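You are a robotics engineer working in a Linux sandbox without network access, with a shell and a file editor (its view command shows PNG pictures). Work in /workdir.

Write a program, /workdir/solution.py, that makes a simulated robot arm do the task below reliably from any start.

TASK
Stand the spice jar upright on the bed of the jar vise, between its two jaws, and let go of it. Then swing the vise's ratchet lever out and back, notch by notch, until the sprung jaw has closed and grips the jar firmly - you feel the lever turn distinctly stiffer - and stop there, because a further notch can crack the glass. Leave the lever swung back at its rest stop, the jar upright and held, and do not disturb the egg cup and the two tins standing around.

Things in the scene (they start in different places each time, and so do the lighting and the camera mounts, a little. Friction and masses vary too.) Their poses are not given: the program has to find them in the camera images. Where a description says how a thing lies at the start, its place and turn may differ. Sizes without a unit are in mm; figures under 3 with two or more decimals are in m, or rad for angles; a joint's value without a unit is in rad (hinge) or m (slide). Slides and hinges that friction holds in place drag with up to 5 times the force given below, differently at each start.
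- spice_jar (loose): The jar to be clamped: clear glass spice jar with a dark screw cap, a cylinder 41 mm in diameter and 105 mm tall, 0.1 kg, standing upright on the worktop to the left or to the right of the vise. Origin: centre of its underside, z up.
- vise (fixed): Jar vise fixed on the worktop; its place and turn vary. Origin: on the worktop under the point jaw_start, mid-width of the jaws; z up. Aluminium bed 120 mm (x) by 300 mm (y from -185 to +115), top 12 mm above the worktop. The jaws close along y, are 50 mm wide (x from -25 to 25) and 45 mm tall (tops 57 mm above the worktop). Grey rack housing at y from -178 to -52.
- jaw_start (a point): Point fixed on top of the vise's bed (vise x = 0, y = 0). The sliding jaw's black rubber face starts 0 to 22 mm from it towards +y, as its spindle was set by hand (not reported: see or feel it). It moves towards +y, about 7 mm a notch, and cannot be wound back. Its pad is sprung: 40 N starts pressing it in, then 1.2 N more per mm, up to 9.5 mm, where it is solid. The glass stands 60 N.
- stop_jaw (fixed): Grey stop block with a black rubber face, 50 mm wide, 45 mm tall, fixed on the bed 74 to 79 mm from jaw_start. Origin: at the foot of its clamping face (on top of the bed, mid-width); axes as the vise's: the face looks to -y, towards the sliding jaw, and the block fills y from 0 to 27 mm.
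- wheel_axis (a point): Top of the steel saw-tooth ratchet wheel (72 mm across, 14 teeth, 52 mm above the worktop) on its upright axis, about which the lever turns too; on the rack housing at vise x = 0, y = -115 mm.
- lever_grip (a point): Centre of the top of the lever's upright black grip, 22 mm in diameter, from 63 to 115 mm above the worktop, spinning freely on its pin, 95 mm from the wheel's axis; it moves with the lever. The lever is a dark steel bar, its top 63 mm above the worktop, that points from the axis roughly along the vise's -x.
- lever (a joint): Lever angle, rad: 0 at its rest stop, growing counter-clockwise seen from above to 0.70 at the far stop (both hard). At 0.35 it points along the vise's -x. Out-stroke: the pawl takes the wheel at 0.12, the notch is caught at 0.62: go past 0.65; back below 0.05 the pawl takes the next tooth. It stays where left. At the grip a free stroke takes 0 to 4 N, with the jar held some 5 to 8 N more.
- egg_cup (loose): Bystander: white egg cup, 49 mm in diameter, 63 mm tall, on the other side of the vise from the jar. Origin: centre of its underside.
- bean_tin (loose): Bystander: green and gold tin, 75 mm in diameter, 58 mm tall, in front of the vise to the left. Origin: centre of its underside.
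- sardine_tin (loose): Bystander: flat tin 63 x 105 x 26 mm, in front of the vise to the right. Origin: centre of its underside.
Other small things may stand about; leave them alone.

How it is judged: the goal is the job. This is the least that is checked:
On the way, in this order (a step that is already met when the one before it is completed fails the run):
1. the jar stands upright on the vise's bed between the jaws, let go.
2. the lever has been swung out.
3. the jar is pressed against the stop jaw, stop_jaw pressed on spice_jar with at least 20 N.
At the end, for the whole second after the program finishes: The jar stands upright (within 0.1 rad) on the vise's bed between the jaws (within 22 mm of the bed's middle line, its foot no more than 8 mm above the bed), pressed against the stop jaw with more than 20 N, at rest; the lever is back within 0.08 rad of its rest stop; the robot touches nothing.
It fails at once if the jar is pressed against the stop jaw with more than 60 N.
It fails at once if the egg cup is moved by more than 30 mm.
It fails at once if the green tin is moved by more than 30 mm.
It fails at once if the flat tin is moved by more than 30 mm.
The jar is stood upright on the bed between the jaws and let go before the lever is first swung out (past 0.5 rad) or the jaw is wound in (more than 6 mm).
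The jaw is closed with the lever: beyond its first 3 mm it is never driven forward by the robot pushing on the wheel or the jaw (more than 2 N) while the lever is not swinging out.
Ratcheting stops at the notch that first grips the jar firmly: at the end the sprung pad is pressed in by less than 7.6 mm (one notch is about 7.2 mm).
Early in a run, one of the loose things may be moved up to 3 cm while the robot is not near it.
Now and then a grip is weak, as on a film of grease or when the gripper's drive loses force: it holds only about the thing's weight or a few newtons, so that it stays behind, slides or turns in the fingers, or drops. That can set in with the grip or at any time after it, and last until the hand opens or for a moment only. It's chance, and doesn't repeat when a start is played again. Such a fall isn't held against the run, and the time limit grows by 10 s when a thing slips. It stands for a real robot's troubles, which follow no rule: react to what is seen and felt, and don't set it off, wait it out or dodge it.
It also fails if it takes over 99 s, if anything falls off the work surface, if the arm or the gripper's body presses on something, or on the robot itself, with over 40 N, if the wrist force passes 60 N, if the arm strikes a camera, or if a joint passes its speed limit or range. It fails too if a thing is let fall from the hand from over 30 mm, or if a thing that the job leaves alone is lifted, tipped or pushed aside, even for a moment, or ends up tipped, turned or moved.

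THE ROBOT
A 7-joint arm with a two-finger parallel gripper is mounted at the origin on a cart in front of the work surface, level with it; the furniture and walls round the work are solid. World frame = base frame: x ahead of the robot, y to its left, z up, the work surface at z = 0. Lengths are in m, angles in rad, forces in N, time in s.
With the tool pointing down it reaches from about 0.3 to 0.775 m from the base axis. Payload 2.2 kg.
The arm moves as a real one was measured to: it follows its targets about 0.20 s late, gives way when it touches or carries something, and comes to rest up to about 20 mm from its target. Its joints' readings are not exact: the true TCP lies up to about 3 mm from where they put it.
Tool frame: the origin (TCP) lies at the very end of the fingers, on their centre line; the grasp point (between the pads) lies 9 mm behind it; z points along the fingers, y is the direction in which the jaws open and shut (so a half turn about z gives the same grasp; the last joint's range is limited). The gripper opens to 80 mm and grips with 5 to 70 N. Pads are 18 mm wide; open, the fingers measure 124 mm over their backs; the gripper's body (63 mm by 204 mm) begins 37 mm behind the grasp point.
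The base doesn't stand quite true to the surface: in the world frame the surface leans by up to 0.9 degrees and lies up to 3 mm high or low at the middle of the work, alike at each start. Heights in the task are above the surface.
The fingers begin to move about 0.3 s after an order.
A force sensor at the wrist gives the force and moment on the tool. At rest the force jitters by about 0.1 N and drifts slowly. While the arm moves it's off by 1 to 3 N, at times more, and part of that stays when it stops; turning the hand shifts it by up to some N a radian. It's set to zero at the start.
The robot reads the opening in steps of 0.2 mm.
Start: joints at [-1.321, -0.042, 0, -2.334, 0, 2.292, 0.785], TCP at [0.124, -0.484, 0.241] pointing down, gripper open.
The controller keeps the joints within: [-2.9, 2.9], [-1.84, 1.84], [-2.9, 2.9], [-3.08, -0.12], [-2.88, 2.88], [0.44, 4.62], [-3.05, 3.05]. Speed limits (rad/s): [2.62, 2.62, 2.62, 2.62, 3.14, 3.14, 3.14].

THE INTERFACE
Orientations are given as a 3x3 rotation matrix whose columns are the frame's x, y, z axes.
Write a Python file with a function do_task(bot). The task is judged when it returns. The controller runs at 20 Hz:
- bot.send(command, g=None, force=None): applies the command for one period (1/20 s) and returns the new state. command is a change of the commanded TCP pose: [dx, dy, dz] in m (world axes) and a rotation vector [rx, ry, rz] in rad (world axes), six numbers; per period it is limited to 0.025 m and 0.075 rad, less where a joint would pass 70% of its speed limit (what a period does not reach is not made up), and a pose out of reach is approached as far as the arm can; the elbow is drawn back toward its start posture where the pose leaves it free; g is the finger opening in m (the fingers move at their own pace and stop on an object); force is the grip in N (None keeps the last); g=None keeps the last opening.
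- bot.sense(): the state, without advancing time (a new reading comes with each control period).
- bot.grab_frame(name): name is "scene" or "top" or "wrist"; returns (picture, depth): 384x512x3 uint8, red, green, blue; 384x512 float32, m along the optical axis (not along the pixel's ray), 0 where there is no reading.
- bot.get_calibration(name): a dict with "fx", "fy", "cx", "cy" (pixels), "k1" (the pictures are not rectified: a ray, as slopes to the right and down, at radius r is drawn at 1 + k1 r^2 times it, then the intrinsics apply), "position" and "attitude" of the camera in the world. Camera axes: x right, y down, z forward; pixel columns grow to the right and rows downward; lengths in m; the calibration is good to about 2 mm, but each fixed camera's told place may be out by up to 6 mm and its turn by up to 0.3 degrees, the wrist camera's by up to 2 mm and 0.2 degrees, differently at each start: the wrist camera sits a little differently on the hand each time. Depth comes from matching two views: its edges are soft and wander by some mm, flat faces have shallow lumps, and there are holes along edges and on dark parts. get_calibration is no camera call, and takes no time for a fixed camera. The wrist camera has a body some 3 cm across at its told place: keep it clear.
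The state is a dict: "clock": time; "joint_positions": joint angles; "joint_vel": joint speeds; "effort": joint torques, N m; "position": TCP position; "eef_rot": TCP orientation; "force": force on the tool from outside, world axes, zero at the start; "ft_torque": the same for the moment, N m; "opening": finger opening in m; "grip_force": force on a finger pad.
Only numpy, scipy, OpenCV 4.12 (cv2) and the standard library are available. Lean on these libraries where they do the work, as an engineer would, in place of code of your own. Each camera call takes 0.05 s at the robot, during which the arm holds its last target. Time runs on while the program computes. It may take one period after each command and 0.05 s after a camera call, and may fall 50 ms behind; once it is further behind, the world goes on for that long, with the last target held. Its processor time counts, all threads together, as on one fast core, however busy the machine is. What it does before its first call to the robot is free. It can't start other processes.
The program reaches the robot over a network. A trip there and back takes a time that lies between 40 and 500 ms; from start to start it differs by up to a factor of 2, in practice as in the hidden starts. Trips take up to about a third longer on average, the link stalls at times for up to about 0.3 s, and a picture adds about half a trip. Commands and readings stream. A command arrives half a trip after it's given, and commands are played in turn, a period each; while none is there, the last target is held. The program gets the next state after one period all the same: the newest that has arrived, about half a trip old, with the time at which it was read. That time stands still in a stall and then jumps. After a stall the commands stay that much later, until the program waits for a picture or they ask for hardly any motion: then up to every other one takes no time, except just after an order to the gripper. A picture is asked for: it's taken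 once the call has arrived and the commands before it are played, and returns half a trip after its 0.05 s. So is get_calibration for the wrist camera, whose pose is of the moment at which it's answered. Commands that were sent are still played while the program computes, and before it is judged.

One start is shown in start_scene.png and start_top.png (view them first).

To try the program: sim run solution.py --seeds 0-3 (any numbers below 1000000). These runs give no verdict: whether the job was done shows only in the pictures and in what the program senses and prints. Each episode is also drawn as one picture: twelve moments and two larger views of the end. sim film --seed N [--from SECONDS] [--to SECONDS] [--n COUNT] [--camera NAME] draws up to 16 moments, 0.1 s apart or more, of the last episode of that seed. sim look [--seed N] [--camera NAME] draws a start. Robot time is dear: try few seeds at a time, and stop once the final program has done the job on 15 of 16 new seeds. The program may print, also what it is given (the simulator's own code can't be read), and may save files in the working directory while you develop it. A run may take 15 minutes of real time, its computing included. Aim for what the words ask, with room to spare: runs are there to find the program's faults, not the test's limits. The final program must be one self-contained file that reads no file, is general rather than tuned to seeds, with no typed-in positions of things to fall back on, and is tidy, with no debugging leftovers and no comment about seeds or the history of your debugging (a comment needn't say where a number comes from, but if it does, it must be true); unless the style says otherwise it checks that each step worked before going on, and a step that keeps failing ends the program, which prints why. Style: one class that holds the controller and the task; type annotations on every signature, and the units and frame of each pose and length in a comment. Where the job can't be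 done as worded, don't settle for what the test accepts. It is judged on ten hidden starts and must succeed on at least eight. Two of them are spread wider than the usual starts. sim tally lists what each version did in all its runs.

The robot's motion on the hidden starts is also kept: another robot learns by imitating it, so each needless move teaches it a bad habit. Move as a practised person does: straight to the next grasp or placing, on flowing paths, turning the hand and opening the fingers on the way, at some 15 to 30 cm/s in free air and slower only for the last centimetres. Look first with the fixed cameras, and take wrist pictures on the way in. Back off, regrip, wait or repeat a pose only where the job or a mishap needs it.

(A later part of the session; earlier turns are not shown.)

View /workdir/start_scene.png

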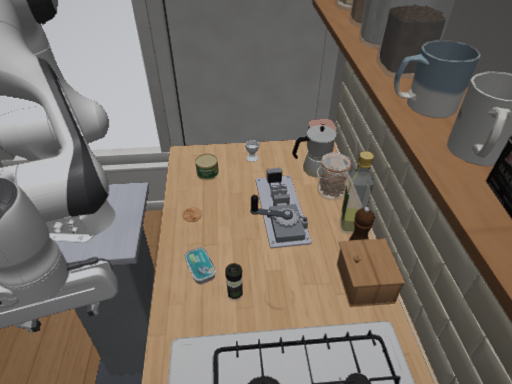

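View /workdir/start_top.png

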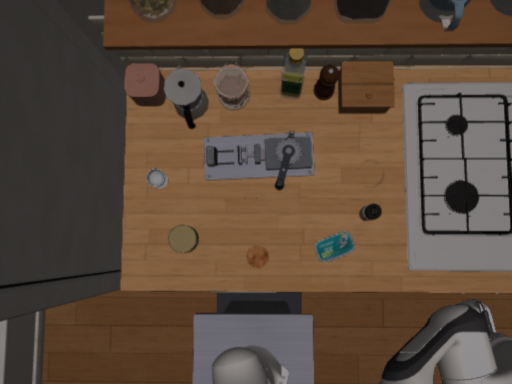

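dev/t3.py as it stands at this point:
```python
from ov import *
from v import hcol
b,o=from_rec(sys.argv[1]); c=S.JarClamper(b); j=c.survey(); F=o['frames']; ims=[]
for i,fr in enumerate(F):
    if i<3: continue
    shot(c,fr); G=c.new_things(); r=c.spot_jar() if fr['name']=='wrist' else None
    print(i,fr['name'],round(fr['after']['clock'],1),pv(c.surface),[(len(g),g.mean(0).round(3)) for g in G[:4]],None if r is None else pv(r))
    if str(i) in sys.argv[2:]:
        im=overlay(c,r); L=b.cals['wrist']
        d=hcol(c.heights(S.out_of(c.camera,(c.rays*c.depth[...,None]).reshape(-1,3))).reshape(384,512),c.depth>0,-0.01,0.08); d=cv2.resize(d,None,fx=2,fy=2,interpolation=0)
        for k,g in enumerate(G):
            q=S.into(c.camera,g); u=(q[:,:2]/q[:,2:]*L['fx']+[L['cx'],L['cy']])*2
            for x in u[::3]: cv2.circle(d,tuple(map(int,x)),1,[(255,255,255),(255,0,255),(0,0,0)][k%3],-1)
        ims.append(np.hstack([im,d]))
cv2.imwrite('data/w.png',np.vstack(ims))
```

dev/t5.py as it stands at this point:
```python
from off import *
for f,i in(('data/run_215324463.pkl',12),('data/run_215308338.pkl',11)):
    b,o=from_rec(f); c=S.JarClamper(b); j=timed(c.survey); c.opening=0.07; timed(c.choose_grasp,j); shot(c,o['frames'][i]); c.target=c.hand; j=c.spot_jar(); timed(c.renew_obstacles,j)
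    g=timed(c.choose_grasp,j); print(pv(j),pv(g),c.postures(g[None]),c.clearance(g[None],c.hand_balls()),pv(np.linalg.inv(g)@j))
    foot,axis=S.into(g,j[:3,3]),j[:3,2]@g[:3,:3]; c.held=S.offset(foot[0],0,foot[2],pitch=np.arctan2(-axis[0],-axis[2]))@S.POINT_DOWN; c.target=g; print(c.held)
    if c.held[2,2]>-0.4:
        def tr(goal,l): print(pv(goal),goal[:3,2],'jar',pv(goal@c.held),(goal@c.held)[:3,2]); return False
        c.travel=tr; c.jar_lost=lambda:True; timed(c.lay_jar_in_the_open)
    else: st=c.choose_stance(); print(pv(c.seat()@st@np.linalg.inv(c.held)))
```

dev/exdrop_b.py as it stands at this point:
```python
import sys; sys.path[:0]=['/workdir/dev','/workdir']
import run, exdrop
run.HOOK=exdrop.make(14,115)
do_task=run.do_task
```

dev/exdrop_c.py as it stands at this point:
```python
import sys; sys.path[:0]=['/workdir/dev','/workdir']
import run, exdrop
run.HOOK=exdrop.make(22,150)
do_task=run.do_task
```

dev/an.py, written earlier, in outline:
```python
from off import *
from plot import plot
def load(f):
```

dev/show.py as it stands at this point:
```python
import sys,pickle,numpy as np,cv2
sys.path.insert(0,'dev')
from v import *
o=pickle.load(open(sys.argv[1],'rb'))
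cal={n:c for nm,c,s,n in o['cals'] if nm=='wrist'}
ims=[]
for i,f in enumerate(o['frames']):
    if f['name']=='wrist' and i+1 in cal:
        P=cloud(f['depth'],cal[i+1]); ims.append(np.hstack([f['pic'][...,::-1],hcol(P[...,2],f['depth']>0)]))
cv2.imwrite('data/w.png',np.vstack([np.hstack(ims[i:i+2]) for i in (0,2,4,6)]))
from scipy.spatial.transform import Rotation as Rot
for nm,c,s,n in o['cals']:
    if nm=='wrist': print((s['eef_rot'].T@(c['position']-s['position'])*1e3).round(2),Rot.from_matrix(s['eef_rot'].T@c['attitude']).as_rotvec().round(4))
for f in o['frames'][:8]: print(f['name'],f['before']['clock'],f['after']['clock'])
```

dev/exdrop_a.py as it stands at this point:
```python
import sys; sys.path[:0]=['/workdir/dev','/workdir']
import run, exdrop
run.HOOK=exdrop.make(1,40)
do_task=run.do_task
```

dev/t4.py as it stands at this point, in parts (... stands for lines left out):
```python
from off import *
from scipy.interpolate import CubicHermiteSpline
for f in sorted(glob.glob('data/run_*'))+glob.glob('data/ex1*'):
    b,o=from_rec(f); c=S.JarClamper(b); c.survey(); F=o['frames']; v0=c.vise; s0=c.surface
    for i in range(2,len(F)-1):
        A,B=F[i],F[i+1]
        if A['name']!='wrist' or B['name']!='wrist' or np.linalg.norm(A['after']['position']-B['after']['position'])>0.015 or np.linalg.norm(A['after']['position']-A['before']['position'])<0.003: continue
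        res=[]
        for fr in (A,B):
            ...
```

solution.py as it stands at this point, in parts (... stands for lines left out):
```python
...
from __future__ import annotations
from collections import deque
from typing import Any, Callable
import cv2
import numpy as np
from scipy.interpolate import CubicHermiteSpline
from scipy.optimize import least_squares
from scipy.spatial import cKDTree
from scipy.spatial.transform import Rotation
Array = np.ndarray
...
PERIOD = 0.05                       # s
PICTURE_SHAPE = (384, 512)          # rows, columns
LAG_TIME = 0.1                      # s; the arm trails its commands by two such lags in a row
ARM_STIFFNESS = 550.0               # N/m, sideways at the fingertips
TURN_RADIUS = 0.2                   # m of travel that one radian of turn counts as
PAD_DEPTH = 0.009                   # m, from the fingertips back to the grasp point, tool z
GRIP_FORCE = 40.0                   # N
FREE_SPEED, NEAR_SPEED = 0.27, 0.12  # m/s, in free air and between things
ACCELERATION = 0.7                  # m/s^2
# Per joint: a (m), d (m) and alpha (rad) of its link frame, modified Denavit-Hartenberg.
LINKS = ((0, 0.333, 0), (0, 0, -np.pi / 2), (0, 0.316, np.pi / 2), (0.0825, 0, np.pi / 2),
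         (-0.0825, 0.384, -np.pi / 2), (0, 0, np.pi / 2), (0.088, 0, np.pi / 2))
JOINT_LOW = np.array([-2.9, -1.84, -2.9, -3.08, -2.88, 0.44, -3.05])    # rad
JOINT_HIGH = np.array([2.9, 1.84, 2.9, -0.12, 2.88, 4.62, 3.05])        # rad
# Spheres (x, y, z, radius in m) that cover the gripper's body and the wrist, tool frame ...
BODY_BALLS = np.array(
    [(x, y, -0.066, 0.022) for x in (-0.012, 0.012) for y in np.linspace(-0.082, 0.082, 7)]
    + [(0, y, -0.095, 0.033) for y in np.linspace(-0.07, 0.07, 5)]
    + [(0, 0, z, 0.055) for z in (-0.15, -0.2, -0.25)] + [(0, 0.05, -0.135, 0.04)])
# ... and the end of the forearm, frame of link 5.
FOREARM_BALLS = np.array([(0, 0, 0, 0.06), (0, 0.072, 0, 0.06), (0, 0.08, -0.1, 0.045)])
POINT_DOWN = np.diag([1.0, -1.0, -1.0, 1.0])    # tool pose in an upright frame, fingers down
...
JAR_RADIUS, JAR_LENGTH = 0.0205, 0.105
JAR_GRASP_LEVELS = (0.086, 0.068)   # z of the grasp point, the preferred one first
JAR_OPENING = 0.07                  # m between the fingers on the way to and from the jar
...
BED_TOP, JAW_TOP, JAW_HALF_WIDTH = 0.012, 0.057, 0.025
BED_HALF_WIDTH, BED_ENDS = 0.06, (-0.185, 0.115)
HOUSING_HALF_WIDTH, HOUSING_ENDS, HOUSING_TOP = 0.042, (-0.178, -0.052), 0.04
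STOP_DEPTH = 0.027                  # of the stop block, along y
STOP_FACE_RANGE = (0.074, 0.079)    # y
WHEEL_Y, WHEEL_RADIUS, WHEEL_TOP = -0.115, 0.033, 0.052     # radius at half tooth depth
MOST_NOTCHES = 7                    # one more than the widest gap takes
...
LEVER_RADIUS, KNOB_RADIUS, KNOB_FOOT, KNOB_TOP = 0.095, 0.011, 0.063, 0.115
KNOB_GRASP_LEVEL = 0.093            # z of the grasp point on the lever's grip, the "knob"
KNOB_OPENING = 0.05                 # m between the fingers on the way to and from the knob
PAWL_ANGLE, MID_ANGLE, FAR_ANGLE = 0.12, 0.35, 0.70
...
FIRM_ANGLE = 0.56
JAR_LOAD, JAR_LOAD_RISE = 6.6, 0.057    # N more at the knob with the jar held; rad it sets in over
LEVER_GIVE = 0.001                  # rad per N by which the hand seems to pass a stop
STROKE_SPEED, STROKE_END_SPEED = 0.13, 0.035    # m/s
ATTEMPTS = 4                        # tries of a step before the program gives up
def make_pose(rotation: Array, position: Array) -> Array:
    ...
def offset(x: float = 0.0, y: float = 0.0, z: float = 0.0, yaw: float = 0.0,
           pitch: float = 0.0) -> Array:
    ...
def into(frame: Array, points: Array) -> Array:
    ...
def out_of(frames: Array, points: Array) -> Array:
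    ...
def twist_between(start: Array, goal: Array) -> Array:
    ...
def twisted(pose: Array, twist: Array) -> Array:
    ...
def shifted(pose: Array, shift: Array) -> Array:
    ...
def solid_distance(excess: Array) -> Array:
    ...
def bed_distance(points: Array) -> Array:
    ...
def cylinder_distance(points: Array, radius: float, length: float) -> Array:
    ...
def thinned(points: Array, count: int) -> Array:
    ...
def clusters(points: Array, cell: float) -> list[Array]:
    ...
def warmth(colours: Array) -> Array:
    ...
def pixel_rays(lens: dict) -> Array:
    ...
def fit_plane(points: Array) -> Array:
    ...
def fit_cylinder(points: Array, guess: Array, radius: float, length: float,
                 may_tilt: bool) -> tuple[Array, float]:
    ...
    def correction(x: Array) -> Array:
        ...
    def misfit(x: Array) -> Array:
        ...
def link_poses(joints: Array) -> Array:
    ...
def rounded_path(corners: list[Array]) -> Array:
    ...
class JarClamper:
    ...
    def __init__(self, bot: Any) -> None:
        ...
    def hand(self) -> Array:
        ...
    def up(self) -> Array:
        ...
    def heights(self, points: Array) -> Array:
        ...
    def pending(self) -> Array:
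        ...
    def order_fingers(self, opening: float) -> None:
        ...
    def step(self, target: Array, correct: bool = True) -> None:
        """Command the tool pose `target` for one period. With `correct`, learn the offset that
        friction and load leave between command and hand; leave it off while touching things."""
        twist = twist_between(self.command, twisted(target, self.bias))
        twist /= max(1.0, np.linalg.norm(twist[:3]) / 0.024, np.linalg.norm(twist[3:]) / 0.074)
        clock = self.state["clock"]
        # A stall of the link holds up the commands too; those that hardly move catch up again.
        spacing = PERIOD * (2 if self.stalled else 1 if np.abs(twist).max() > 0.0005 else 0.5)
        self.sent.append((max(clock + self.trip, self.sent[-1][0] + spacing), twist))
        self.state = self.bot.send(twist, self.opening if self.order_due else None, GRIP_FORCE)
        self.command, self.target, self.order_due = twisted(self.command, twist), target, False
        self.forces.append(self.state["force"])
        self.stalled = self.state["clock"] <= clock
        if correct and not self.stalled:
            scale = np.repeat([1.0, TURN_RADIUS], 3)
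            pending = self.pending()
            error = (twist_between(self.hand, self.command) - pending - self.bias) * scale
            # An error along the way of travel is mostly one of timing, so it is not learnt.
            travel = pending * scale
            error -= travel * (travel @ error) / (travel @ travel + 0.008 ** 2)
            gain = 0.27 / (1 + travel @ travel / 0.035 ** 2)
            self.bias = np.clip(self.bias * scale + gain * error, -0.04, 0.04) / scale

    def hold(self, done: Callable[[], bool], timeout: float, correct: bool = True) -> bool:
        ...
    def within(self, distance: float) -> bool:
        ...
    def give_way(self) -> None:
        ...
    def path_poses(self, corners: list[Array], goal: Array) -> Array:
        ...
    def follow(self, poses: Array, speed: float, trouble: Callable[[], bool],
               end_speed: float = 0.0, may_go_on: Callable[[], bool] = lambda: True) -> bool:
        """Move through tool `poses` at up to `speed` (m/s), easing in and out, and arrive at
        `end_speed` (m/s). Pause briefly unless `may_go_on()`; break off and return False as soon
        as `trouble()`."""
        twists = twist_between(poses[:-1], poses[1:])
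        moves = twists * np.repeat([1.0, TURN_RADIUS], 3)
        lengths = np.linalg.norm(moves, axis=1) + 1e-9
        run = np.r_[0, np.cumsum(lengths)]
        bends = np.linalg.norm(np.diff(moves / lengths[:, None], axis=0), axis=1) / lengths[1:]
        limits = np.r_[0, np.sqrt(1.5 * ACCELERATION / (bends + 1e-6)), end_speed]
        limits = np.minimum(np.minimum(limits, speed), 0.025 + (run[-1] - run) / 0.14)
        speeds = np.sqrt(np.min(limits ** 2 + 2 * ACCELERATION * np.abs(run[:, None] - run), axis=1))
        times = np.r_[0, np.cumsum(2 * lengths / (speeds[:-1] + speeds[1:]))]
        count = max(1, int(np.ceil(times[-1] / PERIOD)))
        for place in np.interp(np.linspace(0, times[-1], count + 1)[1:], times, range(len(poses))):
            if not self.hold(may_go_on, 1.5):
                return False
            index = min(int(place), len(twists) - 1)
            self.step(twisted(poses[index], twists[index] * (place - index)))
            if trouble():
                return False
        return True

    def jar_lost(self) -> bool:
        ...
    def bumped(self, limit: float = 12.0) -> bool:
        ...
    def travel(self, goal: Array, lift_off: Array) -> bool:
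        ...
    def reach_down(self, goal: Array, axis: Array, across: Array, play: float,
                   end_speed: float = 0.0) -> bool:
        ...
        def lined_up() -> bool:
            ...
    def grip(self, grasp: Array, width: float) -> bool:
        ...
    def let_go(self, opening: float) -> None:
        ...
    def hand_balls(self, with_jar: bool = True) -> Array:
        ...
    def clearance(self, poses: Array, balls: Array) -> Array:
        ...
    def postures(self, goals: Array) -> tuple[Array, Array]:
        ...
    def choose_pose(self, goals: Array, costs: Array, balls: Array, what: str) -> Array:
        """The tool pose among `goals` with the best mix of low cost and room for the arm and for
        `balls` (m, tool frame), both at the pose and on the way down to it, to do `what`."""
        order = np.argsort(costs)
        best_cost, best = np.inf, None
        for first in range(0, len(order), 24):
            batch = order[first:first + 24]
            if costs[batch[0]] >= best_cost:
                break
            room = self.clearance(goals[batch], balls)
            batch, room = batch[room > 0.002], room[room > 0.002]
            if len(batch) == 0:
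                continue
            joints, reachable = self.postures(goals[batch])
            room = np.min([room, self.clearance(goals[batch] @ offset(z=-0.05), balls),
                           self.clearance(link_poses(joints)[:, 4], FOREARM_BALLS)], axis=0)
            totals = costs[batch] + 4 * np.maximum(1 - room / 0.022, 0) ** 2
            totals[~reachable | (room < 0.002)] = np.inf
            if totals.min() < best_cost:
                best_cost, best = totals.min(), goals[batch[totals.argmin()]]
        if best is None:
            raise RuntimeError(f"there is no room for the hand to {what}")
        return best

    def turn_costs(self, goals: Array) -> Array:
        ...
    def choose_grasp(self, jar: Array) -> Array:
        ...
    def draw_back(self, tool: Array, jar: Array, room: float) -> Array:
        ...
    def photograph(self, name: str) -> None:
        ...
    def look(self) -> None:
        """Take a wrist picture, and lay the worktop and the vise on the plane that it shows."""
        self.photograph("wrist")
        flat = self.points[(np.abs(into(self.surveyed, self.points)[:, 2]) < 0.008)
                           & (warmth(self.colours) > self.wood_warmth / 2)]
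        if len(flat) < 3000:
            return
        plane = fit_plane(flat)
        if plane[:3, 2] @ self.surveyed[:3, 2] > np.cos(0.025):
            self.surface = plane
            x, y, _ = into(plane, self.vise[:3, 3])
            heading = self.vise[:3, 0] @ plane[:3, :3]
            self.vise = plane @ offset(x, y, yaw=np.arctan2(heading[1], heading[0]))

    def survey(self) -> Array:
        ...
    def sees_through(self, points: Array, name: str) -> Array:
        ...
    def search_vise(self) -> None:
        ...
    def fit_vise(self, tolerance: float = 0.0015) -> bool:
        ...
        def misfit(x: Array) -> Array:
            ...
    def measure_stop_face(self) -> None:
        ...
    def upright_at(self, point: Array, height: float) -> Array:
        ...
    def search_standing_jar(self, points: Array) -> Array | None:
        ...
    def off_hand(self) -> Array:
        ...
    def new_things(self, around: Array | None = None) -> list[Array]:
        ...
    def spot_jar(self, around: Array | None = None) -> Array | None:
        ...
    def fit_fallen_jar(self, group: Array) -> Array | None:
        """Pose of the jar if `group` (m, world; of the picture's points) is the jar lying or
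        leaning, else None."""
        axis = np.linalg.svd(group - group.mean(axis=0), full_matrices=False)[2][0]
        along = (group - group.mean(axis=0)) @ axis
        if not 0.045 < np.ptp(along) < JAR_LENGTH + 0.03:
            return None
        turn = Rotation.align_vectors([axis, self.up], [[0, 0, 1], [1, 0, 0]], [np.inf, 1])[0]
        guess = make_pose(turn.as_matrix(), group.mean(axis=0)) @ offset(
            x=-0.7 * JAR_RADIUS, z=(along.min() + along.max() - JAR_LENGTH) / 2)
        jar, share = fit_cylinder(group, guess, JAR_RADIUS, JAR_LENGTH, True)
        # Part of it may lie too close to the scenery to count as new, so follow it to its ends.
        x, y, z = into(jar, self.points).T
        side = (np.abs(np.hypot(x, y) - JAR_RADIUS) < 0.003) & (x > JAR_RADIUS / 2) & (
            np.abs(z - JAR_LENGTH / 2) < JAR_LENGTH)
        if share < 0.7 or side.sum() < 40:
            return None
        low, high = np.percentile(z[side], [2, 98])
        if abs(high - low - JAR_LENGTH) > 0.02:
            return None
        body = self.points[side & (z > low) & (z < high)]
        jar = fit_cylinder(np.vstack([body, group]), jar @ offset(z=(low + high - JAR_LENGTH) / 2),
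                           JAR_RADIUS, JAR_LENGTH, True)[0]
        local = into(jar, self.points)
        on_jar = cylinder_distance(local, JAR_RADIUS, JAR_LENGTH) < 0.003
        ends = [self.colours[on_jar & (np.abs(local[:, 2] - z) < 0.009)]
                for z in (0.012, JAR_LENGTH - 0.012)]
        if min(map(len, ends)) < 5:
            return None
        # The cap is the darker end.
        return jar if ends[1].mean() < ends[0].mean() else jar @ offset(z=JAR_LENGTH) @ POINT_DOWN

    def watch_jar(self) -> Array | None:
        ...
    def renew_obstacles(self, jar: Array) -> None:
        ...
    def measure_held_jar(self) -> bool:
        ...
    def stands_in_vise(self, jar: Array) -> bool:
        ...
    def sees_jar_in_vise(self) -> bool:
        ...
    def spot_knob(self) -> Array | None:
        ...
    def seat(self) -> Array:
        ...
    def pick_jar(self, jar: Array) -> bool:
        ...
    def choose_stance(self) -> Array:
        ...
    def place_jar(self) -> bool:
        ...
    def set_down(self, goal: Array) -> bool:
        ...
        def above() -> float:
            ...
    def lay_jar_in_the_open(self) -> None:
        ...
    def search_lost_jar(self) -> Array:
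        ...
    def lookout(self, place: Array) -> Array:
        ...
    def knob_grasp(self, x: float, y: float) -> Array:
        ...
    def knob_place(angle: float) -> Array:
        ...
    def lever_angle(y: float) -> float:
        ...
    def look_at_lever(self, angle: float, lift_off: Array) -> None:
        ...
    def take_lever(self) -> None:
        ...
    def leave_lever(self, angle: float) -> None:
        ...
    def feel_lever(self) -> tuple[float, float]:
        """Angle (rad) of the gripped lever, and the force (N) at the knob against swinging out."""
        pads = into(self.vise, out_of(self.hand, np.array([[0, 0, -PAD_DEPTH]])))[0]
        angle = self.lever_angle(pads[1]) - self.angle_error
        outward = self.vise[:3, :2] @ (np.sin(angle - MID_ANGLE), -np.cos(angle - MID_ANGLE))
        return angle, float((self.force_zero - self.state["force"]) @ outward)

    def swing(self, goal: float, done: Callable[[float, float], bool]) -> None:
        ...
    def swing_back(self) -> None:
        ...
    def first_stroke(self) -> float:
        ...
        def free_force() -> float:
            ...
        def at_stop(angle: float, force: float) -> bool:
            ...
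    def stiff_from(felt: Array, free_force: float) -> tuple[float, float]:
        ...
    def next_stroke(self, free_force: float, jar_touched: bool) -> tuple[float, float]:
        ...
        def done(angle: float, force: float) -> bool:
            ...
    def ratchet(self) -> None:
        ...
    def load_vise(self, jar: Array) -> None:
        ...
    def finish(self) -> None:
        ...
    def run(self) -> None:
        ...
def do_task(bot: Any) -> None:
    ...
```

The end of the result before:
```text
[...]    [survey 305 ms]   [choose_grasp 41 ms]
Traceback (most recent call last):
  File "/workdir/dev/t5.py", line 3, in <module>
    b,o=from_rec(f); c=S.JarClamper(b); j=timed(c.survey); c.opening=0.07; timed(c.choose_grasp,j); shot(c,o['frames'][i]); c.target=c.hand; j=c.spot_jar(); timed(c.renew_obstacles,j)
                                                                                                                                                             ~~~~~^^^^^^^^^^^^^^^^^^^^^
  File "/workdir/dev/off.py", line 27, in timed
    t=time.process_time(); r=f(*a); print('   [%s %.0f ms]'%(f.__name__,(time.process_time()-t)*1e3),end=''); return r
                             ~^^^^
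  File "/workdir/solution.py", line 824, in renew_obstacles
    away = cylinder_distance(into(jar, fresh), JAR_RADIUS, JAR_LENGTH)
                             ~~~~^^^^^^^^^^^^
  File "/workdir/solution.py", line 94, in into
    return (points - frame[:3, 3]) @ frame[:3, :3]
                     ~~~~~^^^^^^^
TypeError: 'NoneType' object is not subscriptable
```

```bash
cd /workdir; python3 - <<'E'
s=open('solution.py').read()
def rep(x,y):
    global s
    assert s.count(x)==1,(s.count(x),x)
    s=s.replace(x,y)
def between(a,b,new):
    global s
    i=s.index(a); j=s.index(b,i); s=s[:i]+new+s[j:]
between("        side = (np.abs(np.hypot(x, y)","        jar = fit_cylinder(np.vstack",'''        sides = clusters(self.points[(np.abs(np.hypot(x, y) - JAR_RADIUS) < 0.003) & (x > 0.008)
                                     & (np.abs(z - JAR_LENGTH / 2) < JAR_LENGTH)], 0.005)
        if share < 0.7 or not sides:
            return None
        low, high = np.percentile(into(jar, sides[0])[:, 2], [1, 99])
        if abs(high - low - JAR_LENGTH) > 0.02:
            return None
''')
rep("""fit_cylinder(np.vstack([body, group]), jar @ offset(z=(low + high - JAR_LENGTH) / 2),
                           JAR_RADIUS, JAR_LENGTH, True)[0]""","""fit_cylinder(sides[0], jar @ offset(z=(low + high - JAR_LENGTH) / 2), JAR_RADIUS,
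                           JAR_LENGTH, True)[0]""")
rep("len(flat) < 3000","len(flat) < 7000")
open('solution.py','w').write(s)
E
export OMP_NUM_THREADS=1; python3 dev/t3.py data/run_215324463.pkl 6 11 | cut -c1-12,60-;python3 dev/t3.py data/run_215308338.pkl 3 11 | cut -c1-12,60-; python3 dev/t5.py; wc solution.py
```

```text
3 wrist 8.0 9] [(130, array([0.49 , 0.055, 0.046]))] None
4 wrist 8.3 9] [(427, array([0.452, 0.054, 0.046]))] [390.557  65.299  23.766   2.781  -1.476   0.142]
5 wrist 8.6 9] [(419, array([0.442, 0.043, 0.04 ]))] [387.231  50.537  23.764   0.406  -1.552   2.518]
6 wrist 8.9 9] [(405, array([0.44 , 0.029, 0.04 ]))] [384.014  38.988  23.798   0.427  -1.553   2.489]
7 wrist 9.2 9] [(390, array([0.435, 0.019, 0.041]))] [381.375  28.887  24.363   0.328  -1.55    2.586]
8 wrist 9.5 9] [(413, array([0.436, 0.01 , 0.041]))] [379.769  20.653  24.481   0.371  -1.551   2.545]
9 top 9.6 [5 [(93, array([0.403, 0.015, 0.039]))] None
10 scene 9.809] [(66, array([0.409, 0.008, 0.036]))] None
11 wrist 11.009] [(673, array([0.431, 0.002, 0.041]))] [378.164  12.578  24.572   0.231  -1.545   2.683]
12 wrist 11.007] [(795, array([0.431, 0.002, 0.041]))] [379.017  13.102  24.162   0.201  -1.551   2.713]
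13 wrist 11.009] [(762, array([0.43 , 0.002, 0.041]))] [379.551  12.438  24.454   0.272  -1.546   2.641]
14 top 12.1 9] [(19, array([0.441, 0.111, 0.023]))] None
15 scene 12.009] [(81, array([ 0.417, -0.001,  0.035]))] None
16 wrist 15.   -0.004] [] None
17 wrist 15.   -0.004] [] None
18 wrist 15.   -0.004] [] None
19 top 16.1  -0.004] [(85, array([0.421, 0.002, 0.038])), (32, array([0.651, 0.037, 0.006])), (30, array([ 0.709, -0.041,  0.005])), (23, array([0.548, 0.323, 0.007]))] None
20 scene 16.   -0.004] [(60, array([ 0.41 , -0.003,  0.035]))] None
21 wrist 20.007] [(487, array([0.442, 0.004, 0.041]))] [388.044   9.023  25.364   0.2    -1.549   2.713]
22 wrist 20.006] [(485, array([0.443, 0.004, 0.041]))] [388.86    8.404  25.651   0.086  -1.544   2.829]
23 wrist 20.007] [(475, array([0.443, 0.004, 0.041]))] [389.833   8.402  25.428   0.164  -1.548   2.747]
3 wrist 6.3  -0.008] [(468, array([ 0.584, -0.314,  0.036]))] None
4 wrist 6.7 8] [] None
5 wrist 7.0  -0.008] [] None
6 wrist 7.3  -0.008] [] None
7 top 7.5 [ 0.008] [(155, array([ 0.647, -0.375,  0.035]))] None
8 scene 7.7  -0.008] [(185, array([ 0.65 , -0.376,  0.038]))] None
9 wrist 9.0  -0.009] [(768, array([ 0.654, -0.373,  0.042]))] [ 632.003 -423.279   28.327    0.987   -1.517   -3.05 ]
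10 wrist 9.3  -0.009] [(677, array([ 0.654, -0.375,  0.042]))] [ 632.32  -422.317   28.291    1.008   -1.515   -3.076]
11 wrist 9.7  -0.01 ] [(649, array([ 0.653, -0.375,  0.042]))] [ 631.344 -423.806   28.263    1.001   -1.516   -3.069]
   [survey 350 ms]   [choose_grasp 34 ms]   [renew_obstacles 21 ms]   [choose_grasp 19 ms][379.017  13.102  24.162   0.201  -1.551   2.713] [393.451   9.682  14.89   -0.228   0.018   3.133] (array([[-0.0418,  0.3258,  0.0417, -2.6873, -0.1171,  2.9921,  1.1267]]), array([ True])) [0.0219] [-15.      0.     -9.      0.      1.571   0.   ]
[[ 0.     0.     1.    -0.015]
 [ 0.    -1.     0.     0.   ]
 [ 1.     0.    -0.    -0.009]
 [ 0.     0.     0.     1.   ]]
[ 486.338 -225.599   65.305   -2.473   -0.011    3.142] [-0.0088 -0.0069 -0.9999] jar [ 498.184 -216.237   74.138   -2.478    1.56    -0.006] [-0.7845 -0.62    0.0111]
   [lay_jar_in_the_open 193 ms]   [survey 294 ms]   [choose_grasp 14 ms]   [renew_obstacles 20 ms]   [choose_grasp 50 ms][ 631.344 -423.806   28.263    1.001   -1.516   -3.069] [ 659.339 -376.851   16.952    1.151   -0.235    2.877] (array([[-0.6886,  0.9881,  0.1753, -1.4345,  0.2596,  2.6241, -1.1544]]), array([ True])) [0.0112] [-50.155   0.    -24.515   0.737   1.175   0.697]
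[[-0.2955  0.      0.9553 -0.0502]
 [ 0.     -1.      0.      0.    ]
 [ 0.9553  0.      0.2955 -0.0245]
 [ 0.      0.      0.      1.    ]]
[ 432.734 -293.103   68.073   -0.05    -0.287    3.131] [ 0.2824 -0.0248 -0.959 ] jar [ 377.77  -290.1     77.372   -2.516    1.554   -2.464] [ 0.9985 -0.0529 -0.0127]
   [lay_jar_in_the_open 238 ms] 1230  8393 68649 solution.py
<sys>:0: UserWarning: Gimbal lock detected. Setting third angle to zero since it is not possible to uniquely determine all angles.
```

```bash
cd /workdir; grep -n "def " solution.py | awk -F'def ' '{print $2}' | cut -d'(' -f1 | sort | uniq -d; sim run dev/exdrop_b.py --seeds 6-7; sim run dev/exdrop_c.py --seeds 8-9
```

```text
misfit
seed 6: ran (34.79 s, 0.78 s of it while the program computed)
  peaks (forces smoothed over 0.04 s; joint_speed as a share of its limit): {'wrist_N': 8.95, 'joint_speed': 0.35}
  printed:
    At 6.3 s the jar is not in the vise; looking for it.
    At 13.5 s the jar is not in the vise; looking for it.
    At 18.0 s the jar is not in the vise; looking for it.
    At 22.5 s the jar is not in the vise; looking for it.
    At 26.9 s the jar is not in the vise; looking for it.
    At 31.3 s the jar is not in the vise; looking for it.
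    Stopped the jar could not be stood in the vise
    saved /workdir/data/run_215560437.pkl
seed 7: ran (62.62 s, 0.39 s of it while the program computed)
  peaks (forces smoothed over 0.04 s; joint_speed as a share of its limit): {'wrist_N': 15.88, 'joint_speed': 0.7}
  printed:
    At 7.6 s the jar is not in the vise; looking for it.
    The jar could not be lowered between the jaws yet; lining it up again.
    At 22.0 s the jar is not in the vise; looking for it.
    At 31.3 s the jar is not in the vise; looking for it.
    Notch 1: free at 3.2 N.
    Notch 2: free at 3.5 N.
    Notch 3: free at 3.2 N.
    The lever's grip slipped at 0.71 rad; gripping it anew.
    Notch 4: stiff from 0.560 rad.
    The lever's grip slipped at 0.65 rad; gripping it anew.
    Notch 5: stiff from 0.136 rad.
    The jar is clamped; the lever rests at -0.010 rad.
    saved /workdir/data/run_215608997.pkl
seed 6 drawn, picture: /workdir/pics/film_19_6.png
seed 7 drawn, picture: /workdir/pics/film_19_7.png
2 run
seed 8: ran (53.85 s, 0.57 s of it while the program computed)
  peaks (forces smoothed over 0.04 s; joint_speed as a share of its limit): {'wrist_N': 23.72, 'joint_speed': 0.7}
  printed:
    At 8.3 s the jar is not in the vise; looking for it.
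    The fallen jar cannot be righted where it lies; moving it into the open.
    At 17.2 s the jar is not in the vise; looking for it.
    Notch 1: free at 2.7 N.
    Notch 2: free at 2.7 N.
    Notch 3: free at 2.8 N.
    Notch 4: free at 3.0 N.
    Notch 5: stiff from 0.538 rad.
    The lever's grip slipped at 0.76 rad; gripping it anew.
    The jar is clamped; the lever rests at -0.025 rad.
    saved /workdir/data/run_215707850.pkl
seed 9: ran (13.19 s, 0.48 s of it while the program computed)
  peaks (forces smoothed over 0.04 s; joint_speed as a share of its limit): {'wrist_N': 2.63, 'joint_speed': 0.36}
  printed:
    At 8.2 s the jar is not in the vise; looking for it.
    Stopped there is no room for the hand to grip the jar
    saved /workdir/data/run_215641681.pkl
seed 8 drawn, picture: /workdir/pics/film_21_8.png
seed 9 drawn, picture: /workdir/pics/film_21_9.png
2 run
```

```bash
cd /workdir; for f in 215560437 215608997 215641681; do echo == $f; python3 dev/an.py data/run_$f.pkl 2>/dev/null | grep -v " look \|swing\|watch_jar" | sed -n 8,62p | cut -c1-130; done; python3 -c "
import cv2,numpy as np
cv2.imwrite('data/w.png',np.vstack([np.hstack([cv2.imread('pics/film_%s.png'%k) for k in r]) for r in (('19_6','19_7'),('21_8','21_9'))]))"
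```

View /workdir/data/w.png

```text
== 215560437
  3.27   3.27 spot_jar         [ 509.438 -317.257    4.505   -0.053    0.014   -0.009] 
  4.83   6.33 travel           False [ 3.  75.4  4.1]
  4.83   6.33 place_jar        False 
  4.83   4.83 choose_pose      [550.635  38.415  89.82   -0.053   0.019   3.132] 
  6.33  10.46 search_lost_jar  [ 605.544 -430.874   27.675    0.435   -1.548    2.728] 
  6.56   6.56 spot_jar         None 
  6.88   6.88 spot_jar         None 
  7.21   7.21 spot_jar         None 
  7.57   8.92 travel           True [ 14.4 -18.8  -1.6]
  7.57   7.57 choose_pose      [ 612.256 -275.745  194.379   -0.053    0.011    3.133] 
  9.10   9.10 spot_jar         [ 604.066 -430.833   28.051    0.413   -1.547    2.753] 
  9.43   9.43 spot_jar         [ 607.055 -431.156   27.888    0.411   -1.547    2.758] 
  9.75   9.75 spot_jar         [ 603.713 -431.196   27.811    0.44    -1.548    2.726] 
 10.07  10.07 spot_jar         [ 606.518 -430.766   27.589    0.463   -1.55     2.695] 
 10.46  13.51 pick_jar         False 
 10.46  11.78 travel           True [ 10.  -16.3 -11.5]
 10.46  10.46 spot_jar         [ 605.544 -430.874   27.675    0.435   -1.548    2.728] 
 10.46  10.46 choose_pose      [ 645.344 -430.097   17.857    0.022    0.021    3.133] 
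 11.96  13.51 grip             False [-2.1  3.5  0.2]
 11.96  12.66 reach_down       True [ -4.4  -2.7 -20.9]
 11.96  11.96 spot_jar         [ 598.615 -431.164   27.308    0.361   -1.545    2.806] 
 13.51  15.18 search_lost_jar  [ 597.495 -431.187   27.167    0.382   -1.544    2.776] 
 14.84  14.84 spot_jar         [ 597.983 -431.482   27.034    0.371   -1.543    2.795] 
 15.18  18.04 pick_jar         False 
 15.18  16.21 travel           True [  5.3  -7.  -15. ]
 15.18  15.18 spot_jar         [ 597.495 -431.187   27.167    0.382   -1.544    2.776] 
 15.18  15.18 choose_pose      [ 637.25  -430.625   17.158    0.016    0.025    3.132] 
 16.39  18.04 grip             False [-1.6  4.3 -2.9]
 16.39  17.05 reach_down       True [  3.5  -2.7 -26.8]
 16.39  16.39 spot_jar         [ 602.888 -430.084   27.382    0.345   -1.543    2.817] 
 18.04  19.78 search_lost_jar  [ 600.191 -430.79    27.349    0.325   -1.539    2.827] 
 19.45  19.45 spot_jar         [ 600.947 -430.785   27.119    0.323   -1.54     2.826] 
 19.78  22.54 pick_jar         False 
 19.78  20.81 travel           True [  5.   -8.1 -16.2]
 19.78  19.78 spot_jar         [ 600.191 -430.79    27.349    0.325   -1.539    2.827] 
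 19.78  19.78 choose_pose      [ 639.901 -430.486   17.151    0.01     0.03     3.132] 
 20.99  22.54 grip             False [-2.   4.3 -3.2]
 20.99  21.69 reach_down       True [  2.9  -3.  -20.9]
 20.99  20.99 spot_jar         [ 600.87  -429.886   27.352    0.349   -1.544    2.811] 
 22.54  24.20 search_lost_jar  [ 598.127 -431.574   27.287    0.371   -1.543    2.792] 
 23.88  23.88 spot_jar         [ 598.084 -431.151   27.1      0.362   -1.543    2.795] 
 24.20  26.94 pick_jar         False 
 24.20  25.21 travel           True [  5.1  -8.8 -16.8]
 24.20  24.20 spot_jar         [ 598.127 -431.574   27.287    0.371   -1.543    2.792] 
 24.20  24.20 choose_pose      [ 637.868 -430.785   17.235    0.022    0.026    3.132] 
 25.39  26.94 grip             False [-1.9  4.4 -3.1]
 25.39  26.09 reach_down       True [  3.8  -3.1 -20.7]
 25.39  25.39 spot_jar         [ 601.759 -429.9     27.391    0.344   -1.544    2.816] 
 26.94  28.60 search_lost_jar  [ 599.583 -430.869   27.26     0.37    -1.542    2.783] 
 28.27  28.27 spot_jar         [ 600.829 -430.82    27.028    0.373   -1.543    2.78 ] 
 28.60  31.34 pick_jar         False 
 28.60  29.61 travel           True [  5.8  -8.  -16.9]
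 28.60  28.60 spot_jar         [ 599.583 -430.869   27.26     0.37    -1.542    2.783] 
 28.60  28.60 choose_pose      [ 639.324 -430.5     17.185    0.012    0.027    3.131] 
 29.79  31.34 grip             False [-1.9  4.4 -3.1]
== 215608997
  4.12   4.12 spot_jar         [425.929 142.45    3.814  -0.117   0.009  -0.007] 
  5.83   7.58 place_jar        False 
  5.83   7.22 travel           True [ 18.3  -6.7 -10.2]
  5.83   5.83 choose_pose      [552.56   33.012  89.294  -0.117   0.006   3.134] 
  7.58   9.47 search_lost_jar  [462.76   72.825  22.843   1.2    -1.56   -1.286] 
  8.28   8.28 spot_jar         None 
  8.57   8.57 spot_jar         [462.385  73.885  23.377   2.176  -1.56   -2.244] 
  8.87   8.87 spot_jar         [466.266  72.449  22.589   0.924  -1.56   -1.01 ] 
  9.17   9.17 spot_jar         [462.426  72.861  22.764   1.35   -1.56   -1.435] 
  9.47  13.87 pick_jar         True [49.751  0.    26.615  0.     1.067  3.142]
  9.47  11.02 travel           True [-59.6  14.  -50.1]
  9.47   9.47 spot_jar         [462.76   72.825  22.843   1.2    -1.56   -1.286] 
  9.47   9.47 choose_pose      [381.686  81.783  15.522  -0.228  -0.5    -2.854] 
 11.17  13.87 grip             True [-25.1   1.6  -7.4]
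 11.17  11.92 reach_down       True [-15.   20.4 -74.2]
 11.17  11.17 spot_jar         [465.149  79.034  23.244   1.404  -1.558  -1.482] 
 13.87  19.75 place_jar        True 
 13.87  14.52 travel           False [-1.3  0.8 -3. ]
 13.87  13.87 choose_pose      [551.893  33.978  70.899  -1.186   1.059   3.116] 
 14.32  14.52 give_way         None 
 14.52  16.72 travel           True [ 34.  -20.4  12.3]
 14.52  14.52 choose_pose      [551.893  33.978  70.899  -1.186   1.059   3.116] 
 17.50  19.25 set_down         True [-12.3   1.6 -11.4]
 17.50  18.55 reach_down       True [ -9.3   0.2 -21.6]
 17.50  17.50 measure_held_jar True [46.052 -0.833 32.827 -0.     1.029 -3.136]
 17.50  17.50 fit_vise         True [552.546 -20.235   0.543  -0.069  -0.001   0.   ]
 17.50  17.50 measure_stop_face None (0.079, 0)
 19.25  19.75 let_go           None 
 19.75  21.85 travel           True [-44.9  -1.2   4. ]
 22.01  23.06 search_lost_jar  [565.247  34.292  12.485  -0.091   0.014  -0.011] 
 22.01  22.01 fit_vise         True [545.824 -14.089   1.116  -0.091   0.013  -0.007]
 22.01  22.01 sees_jar_in_vise False 
 22.76  22.76 spot_jar         [565.239  34.545  12.487  -0.091   0.013  -0.01 ] 
 23.06  26.76 pick_jar         True [-13.667   0.     76.744   0.     -0.004   3.142]
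 23.06  24.21 travel           True [ 3.4 -0.7 -3.9]
 23.06  23.06 spot_jar         [565.247  34.292  12.485  -0.091   0.014  -0.011] 
 23.06  23.06 choose_pose      [566.371  35.008  89.473  -0.091   0.014   3.131] 
 24.36  26.76 grip             True [-13.4   0.    0.3]
 24.36  25.01 reach_down       True [ -8.1   2.7 -14.8]
 24.36  24.36 spot_jar         [569.342  32.159  14.526  -0.091   0.01   -0.009] 
 26.76  29.82 place_jar        True 
 26.76  27.46 travel           True [-23.2   4.3  19.8]
 26.76  26.76 choose_pose      [564.872  38.173  90.468  -0.091   0.006   3.133] 
 28.02  29.32 set_down         True [-14.   -1.  -10.2]
 28.02  28.77 reach_down       True [-10.6  -0.1 -17.8]
 28.02  28.02 measure_held_jar True [-13.124  -0.764  76.876   0.      0.007  -3.132]
 28.02  28.02 fit_vise         True [548.904 -17.199   2.309  -0.089   0.01   -0.009]
 28.02  28.02 measure_stop_face None (0.079, 0)
 29.32  29.82 let_go           None 
 29.82  31.17 travel           True [-33.4 -15.6   5. ]
 31.32  32.37 search_lost_jar  [564.357  38.618  12.541  -0.089   0.013  -0.011] 
 31.32  31.32 fit_vise         True [546.419 -14.108   0.835  -0.089   0.014  -0.009]
 31.32  31.32 sees_jar_in_vise False 
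 32.07  32.07 spot_jar         [564.655  38.857  12.53   -0.089   0.013  -0.01 ] 
 32.37  32.97 travel           True [-13.7   1.  -23.5]
== 215641681
  4.61   4.61 spot_jar         [483.785 311.429   3.592   0.139   0.001  -0.003] 
  6.31   8.21 travel           False [  5.3 -36.3  -8.5]
  6.31   8.21 place_jar        False 
  6.31   6.31 choose_pose      [510.074  67.974  93.463  -0.124   0.449   3.138] 
  8.21  11.78 search_lost_jar  [649.621 164.312  21.832   0.162  -1.559   2.149] 
  8.87   8.87 spot_jar         None 
  9.18   9.18 spot_jar         None 
  9.48   9.48 spot_jar         None 
  9.80  11.00 travel           True [ 8.9 -1.6  2.7]
  9.80   9.80 choose_pose      [588.542  68.307 192.256   0.139   0.008   3.14 ] 
 11.16  11.16 spot_jar         [646.525 167.817  21.867   0.066  -1.558   2.241] 
 11.47  11.47 spot_jar         [648.535 165.956  22.062  -0.094  -1.555   2.397] 
 11.78  11.78 spot_jar         [649.621 164.312  21.832   0.162  -1.559   2.149]
```

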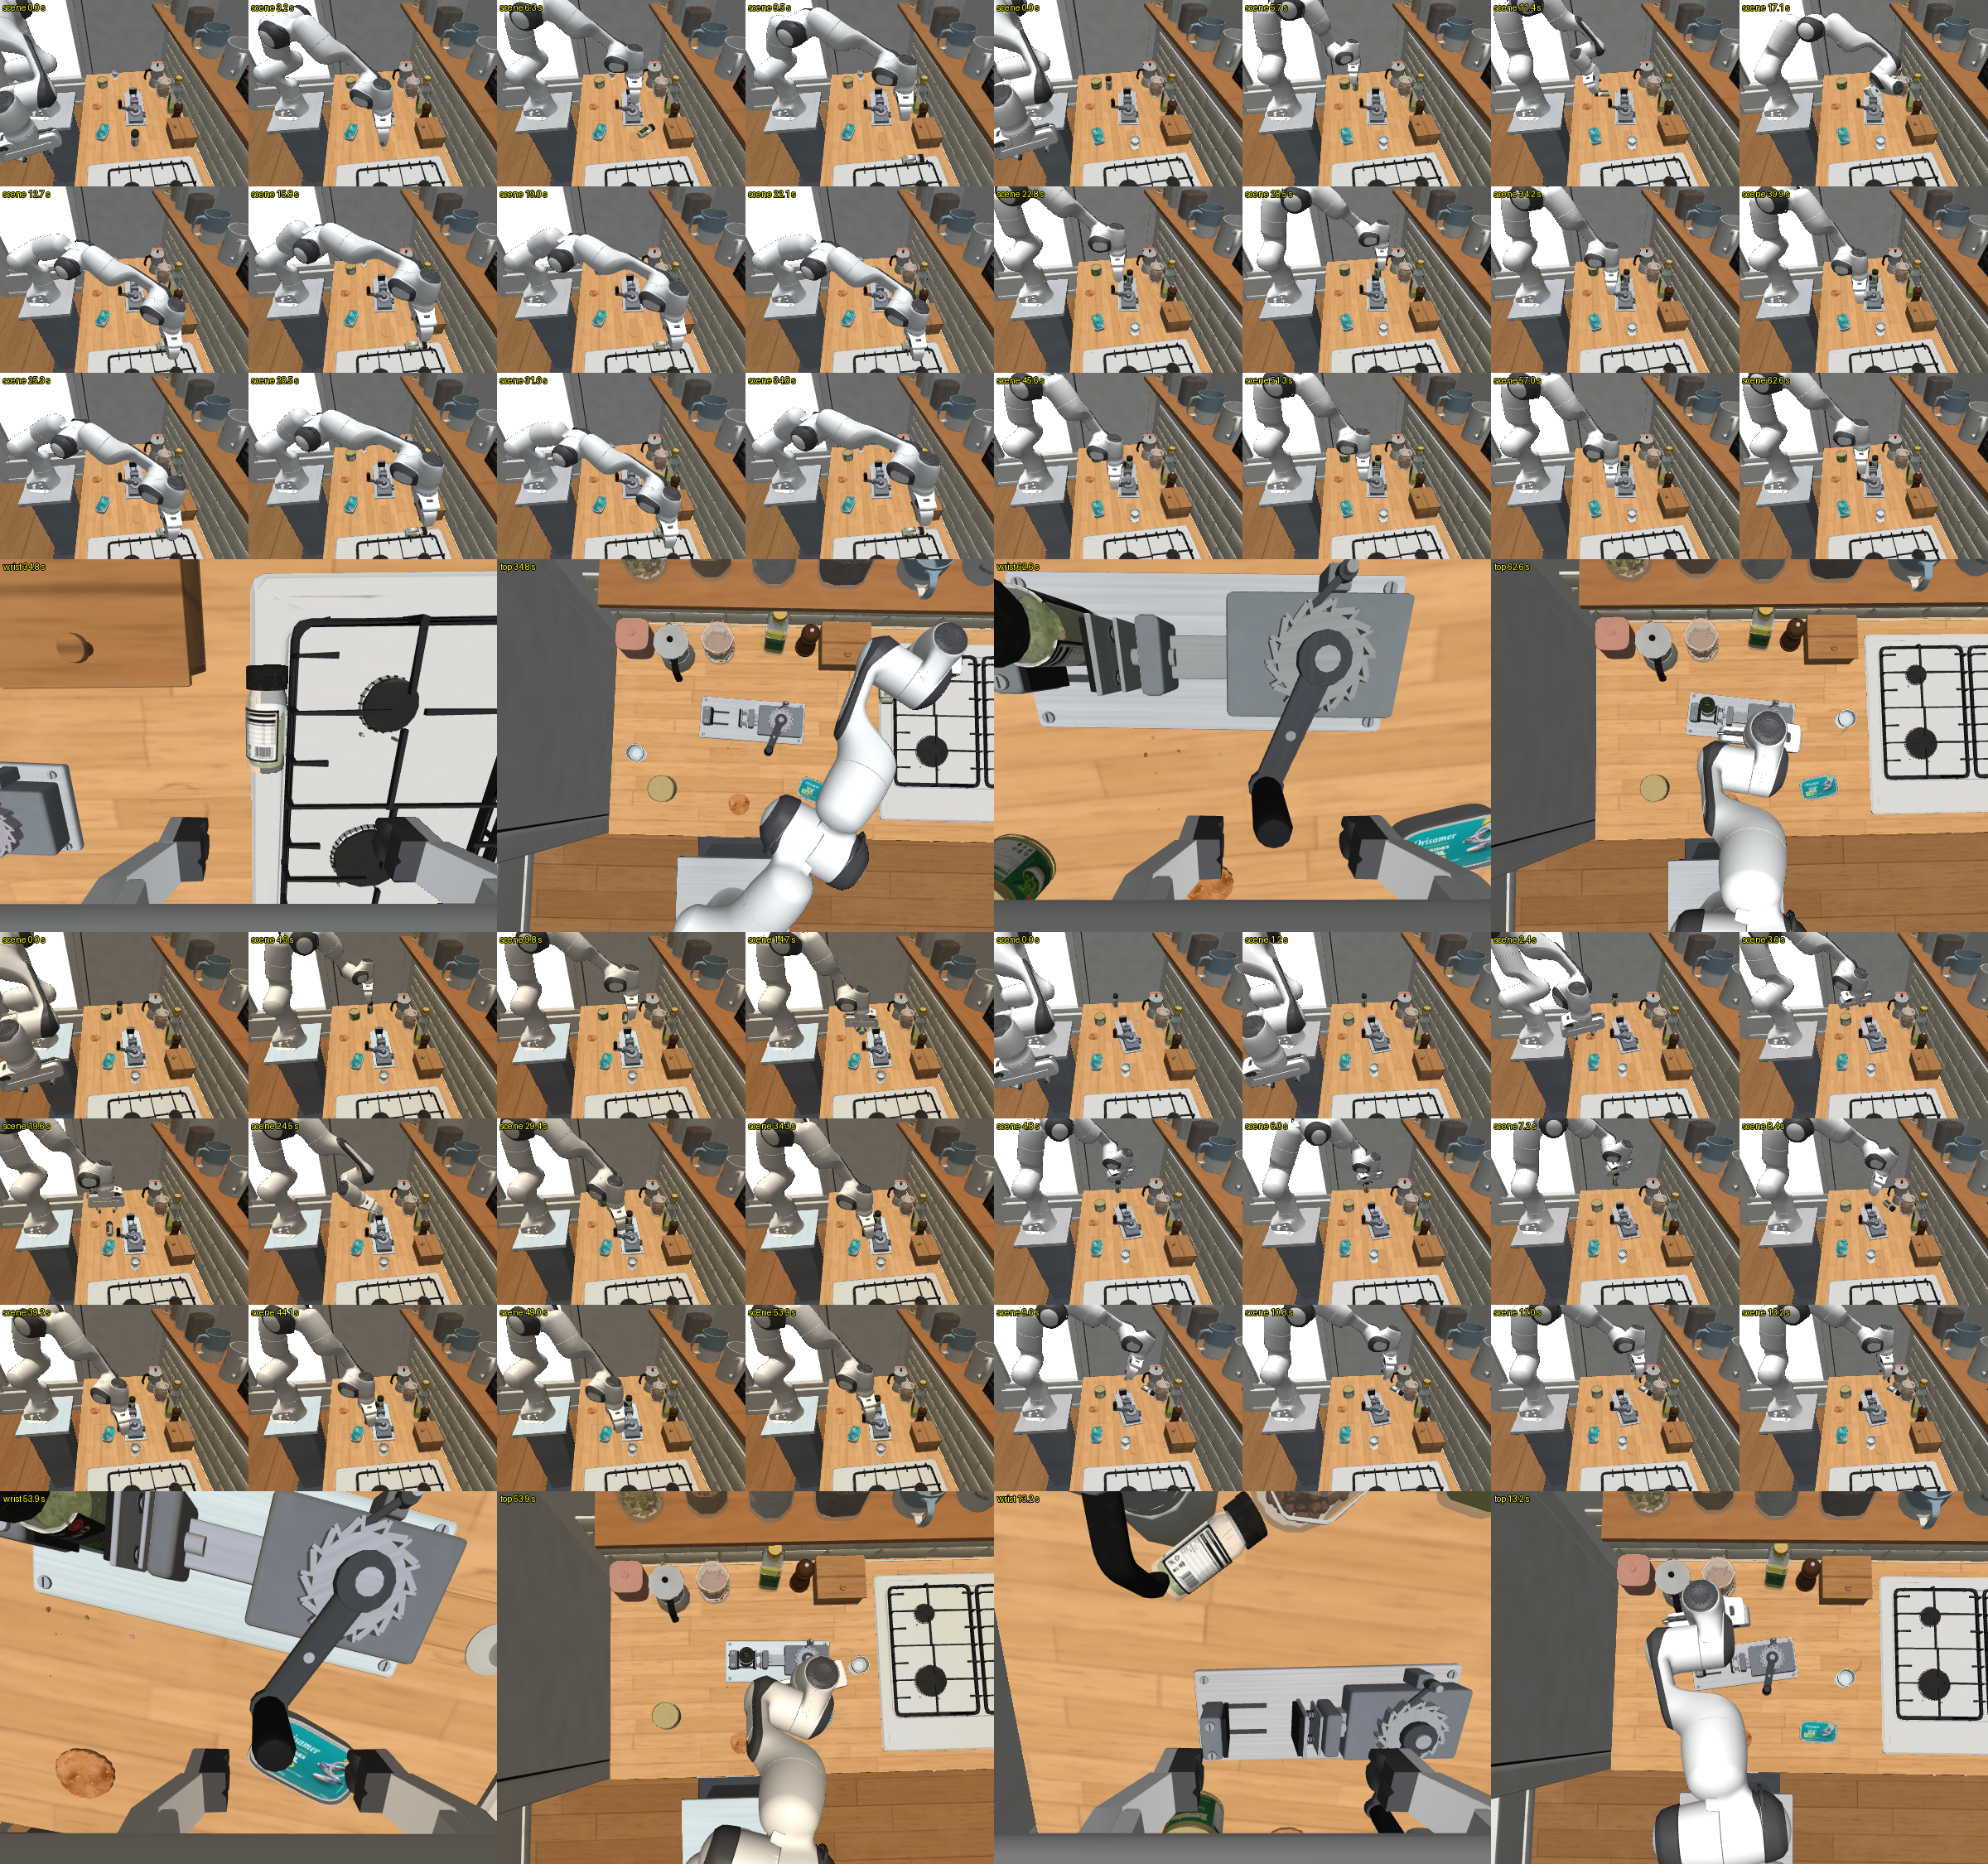

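```bash
cd /workdir; python3 - <<'E'
s=open('solution.py').read()
def rep(x,y):
    global s
    assert s.count(x)==1,(s.count(x),x)
    s=s.replace(x,y)
rep("self.bias = np.clip(self.bias * scale + gain * error, -0.04, 0.04) / scale","self.bias = self.bias + gain * error / scale")
rep("# Spheres (x, y, z, radius in m) that cover the gripper's","JOINT_SPEEDS = 0.5 * np.array([2.62] * 4 + [3.14] * 3)      # rad/s, half of the limits\n# Spheres (x, y, z, radius in m) that cover the gripper's")
rep('''        limits = np.minimum(np.minimum(limits, speed), 0.025 + (run[-1] - run) / 0.14)
''','''        # Slow down where a joint would have to hurry, and for the last centimetres.
        probes = thinned(np.arange(len(poses)), 20)
        hurry = np.max(np.abs(np.diff(self.postures(poses[probes])[0], axis=0)) / JOINT_SPEEDS, axis=1)
        allowed = np.clip(np.diff(run[probes]) / (hurry + 1e-9), 0.05, speed)
        limits = np.min([limits, np.interp(run, (run[probes[1:]] + run[probes[:-1]]) / 2, allowed),
                         0.025 + (run[-1] - run) / 0.14], axis=0)
''')
rep('''            totals[~reachable''','''            totals += 0.15 * np.abs(joints - self.state["joint_positions"])[:, 4:].sum(axis=1)
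            totals[~reachable''')
rep("< 0.0025:","< 0.004:")
rep('''        angle = self.lever_angle(pads[1]) - self.angle_error
''','''        # Fingers that are forced apart leave the knob behind, on the side from which it pushes.
        push = (self.state["force"] - self.force_zero) @ self.vise[:3, 1]
        slack = max(0.0, self.state["opening"] - 2 * KNOB_RADIUS) / 2
        angle = self.lever_angle(pads[1] + np.sign(push) * slack) - self.angle_error
''')
open('solution.py','w').write(s)
E
python3 - <<'E'
import sys; sys.path.insert(0,'/workdir/dev')
from an import *
o,g=load('data/run_215560437.pkl'); t=g('clock'); m=(t>12.6)&(t<14); print(g('opening')[m]*1e3,g('grip_force')[m],g('force')[m][::4])
for f in sorted(glob.glob('data/run_*')):
    o,g=load(f); op=g('opening'); gf=g('grip_force'); print(f,[np.unique((op[(gf>1)&(abs(op-w)<0.008)]*1e3).round(1))[[0,-1]] for w in (0.041,0.022) if ((gf>1)&(abs(op-w)<0.008)).any()], [ (np.percentile(gf[c[1]:c[2]],[0,100]).round()) for c in o['extra']['calls'] if c[0]=='set_down'],min([gf[c[1]:c[2]].min() for c in o['extra']['calls'] if c[0]=='swing']+[99]))
E
```

```text
[70.07  70.07  70.07  70.07  70.07  70.07  70.07  70.07  70.07  70.07  70.07  70.07  70.07  69.888 67.158 63.154 58.422 53.508 48.958 48.594 48.594 48.594 48.594 48.594 48.594 48.594 48.776 51.506] [ 0.      0.      0.      0.      0.      0.      0.      0.      0.      0.      0.      0.      0.      0.      0.      0.      0.      4.9938 40.2261 40.     39.9977 39.9973 39.9968 39.9939 39.9902 39.9852 21.7598
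  0.    ] [[-4.2573 -2.1547  0.318 ]
 [-5.5684 -1.2179 -0.4616]
 [-5.2199 -1.276  -0.1914]
 [-4.4601 -1.2866  0.0709]
 [-5.0442 -1.5575  0.0282]
 [-4.3606 -2.2132  1.4489]
 [-2.3811 -3.7595 -2.5756]]
data/run_214765658.pkl [array([40.2, 40.2]), array([21.3, 21.7])] [array([40., 40.])] 39.99838650226593
data/run_214773733.pkl [array([40. , 40.2]), array([21.3, 25.1])] [array([40., 40.])] 39.99841511249542
data/run_214961622.pkl [array([40., 40.]), array([21.3, 25.1])] [array([40., 40.])] 39.99885141849518
data/run_215144330.pkl [array([40.2, 40.6]), array([21.3, 21.8])] [array([40., 40.])] 39.99606013298035
data/run_215146210.pkl [array([40., 40.]), array([21.3, 21.8])] [array([40., 40.])] 39.99820947647095
data/run_215151965.pkl [array([40.2, 40.2]), array([21.3, 21.3])] [array([40., 40.])] 39.99916613101959
data/run_215152783.pkl [array([40., 40.]), array([21.3, 21.3])] [array([40., 40.])] 39.99977231025696
data/run_215200089.pkl [array([40., 40.]), array([21.3, 21.3])] [array([40., 40.])] 39.99946117401123
data/run_215200091.pkl [array([40.2, 40.4]), array([21.3, 21.7])] [array([40., 40.])] 39.9994558095932
data/run_215285718.pkl [array([40. , 40.6]), array([15.1, 22.2])] [array([40., 40.])] 0.0
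data/run_215308338.pkl [array([40.2, 40.4])] [] 99
data/run_215324463.pkl [array([40.2, 40.2])] [] 99
data/run_215560437.pkl [array([40., 49.])] [] 99
data/run_215608997.pkl [array([38.6, 40.4]), array([17.5, 21.1])] [array([39., 39.]), array([39., 39.])] 0.0
data/run_215641681.pkl [array([40.2, 40.2])] [] 99
data/run_215707850.pkl [array([34.9, 41. ]), array([21.3, 29.8])] [array([40., 40.]), array([40., 40.])] 0.0
```

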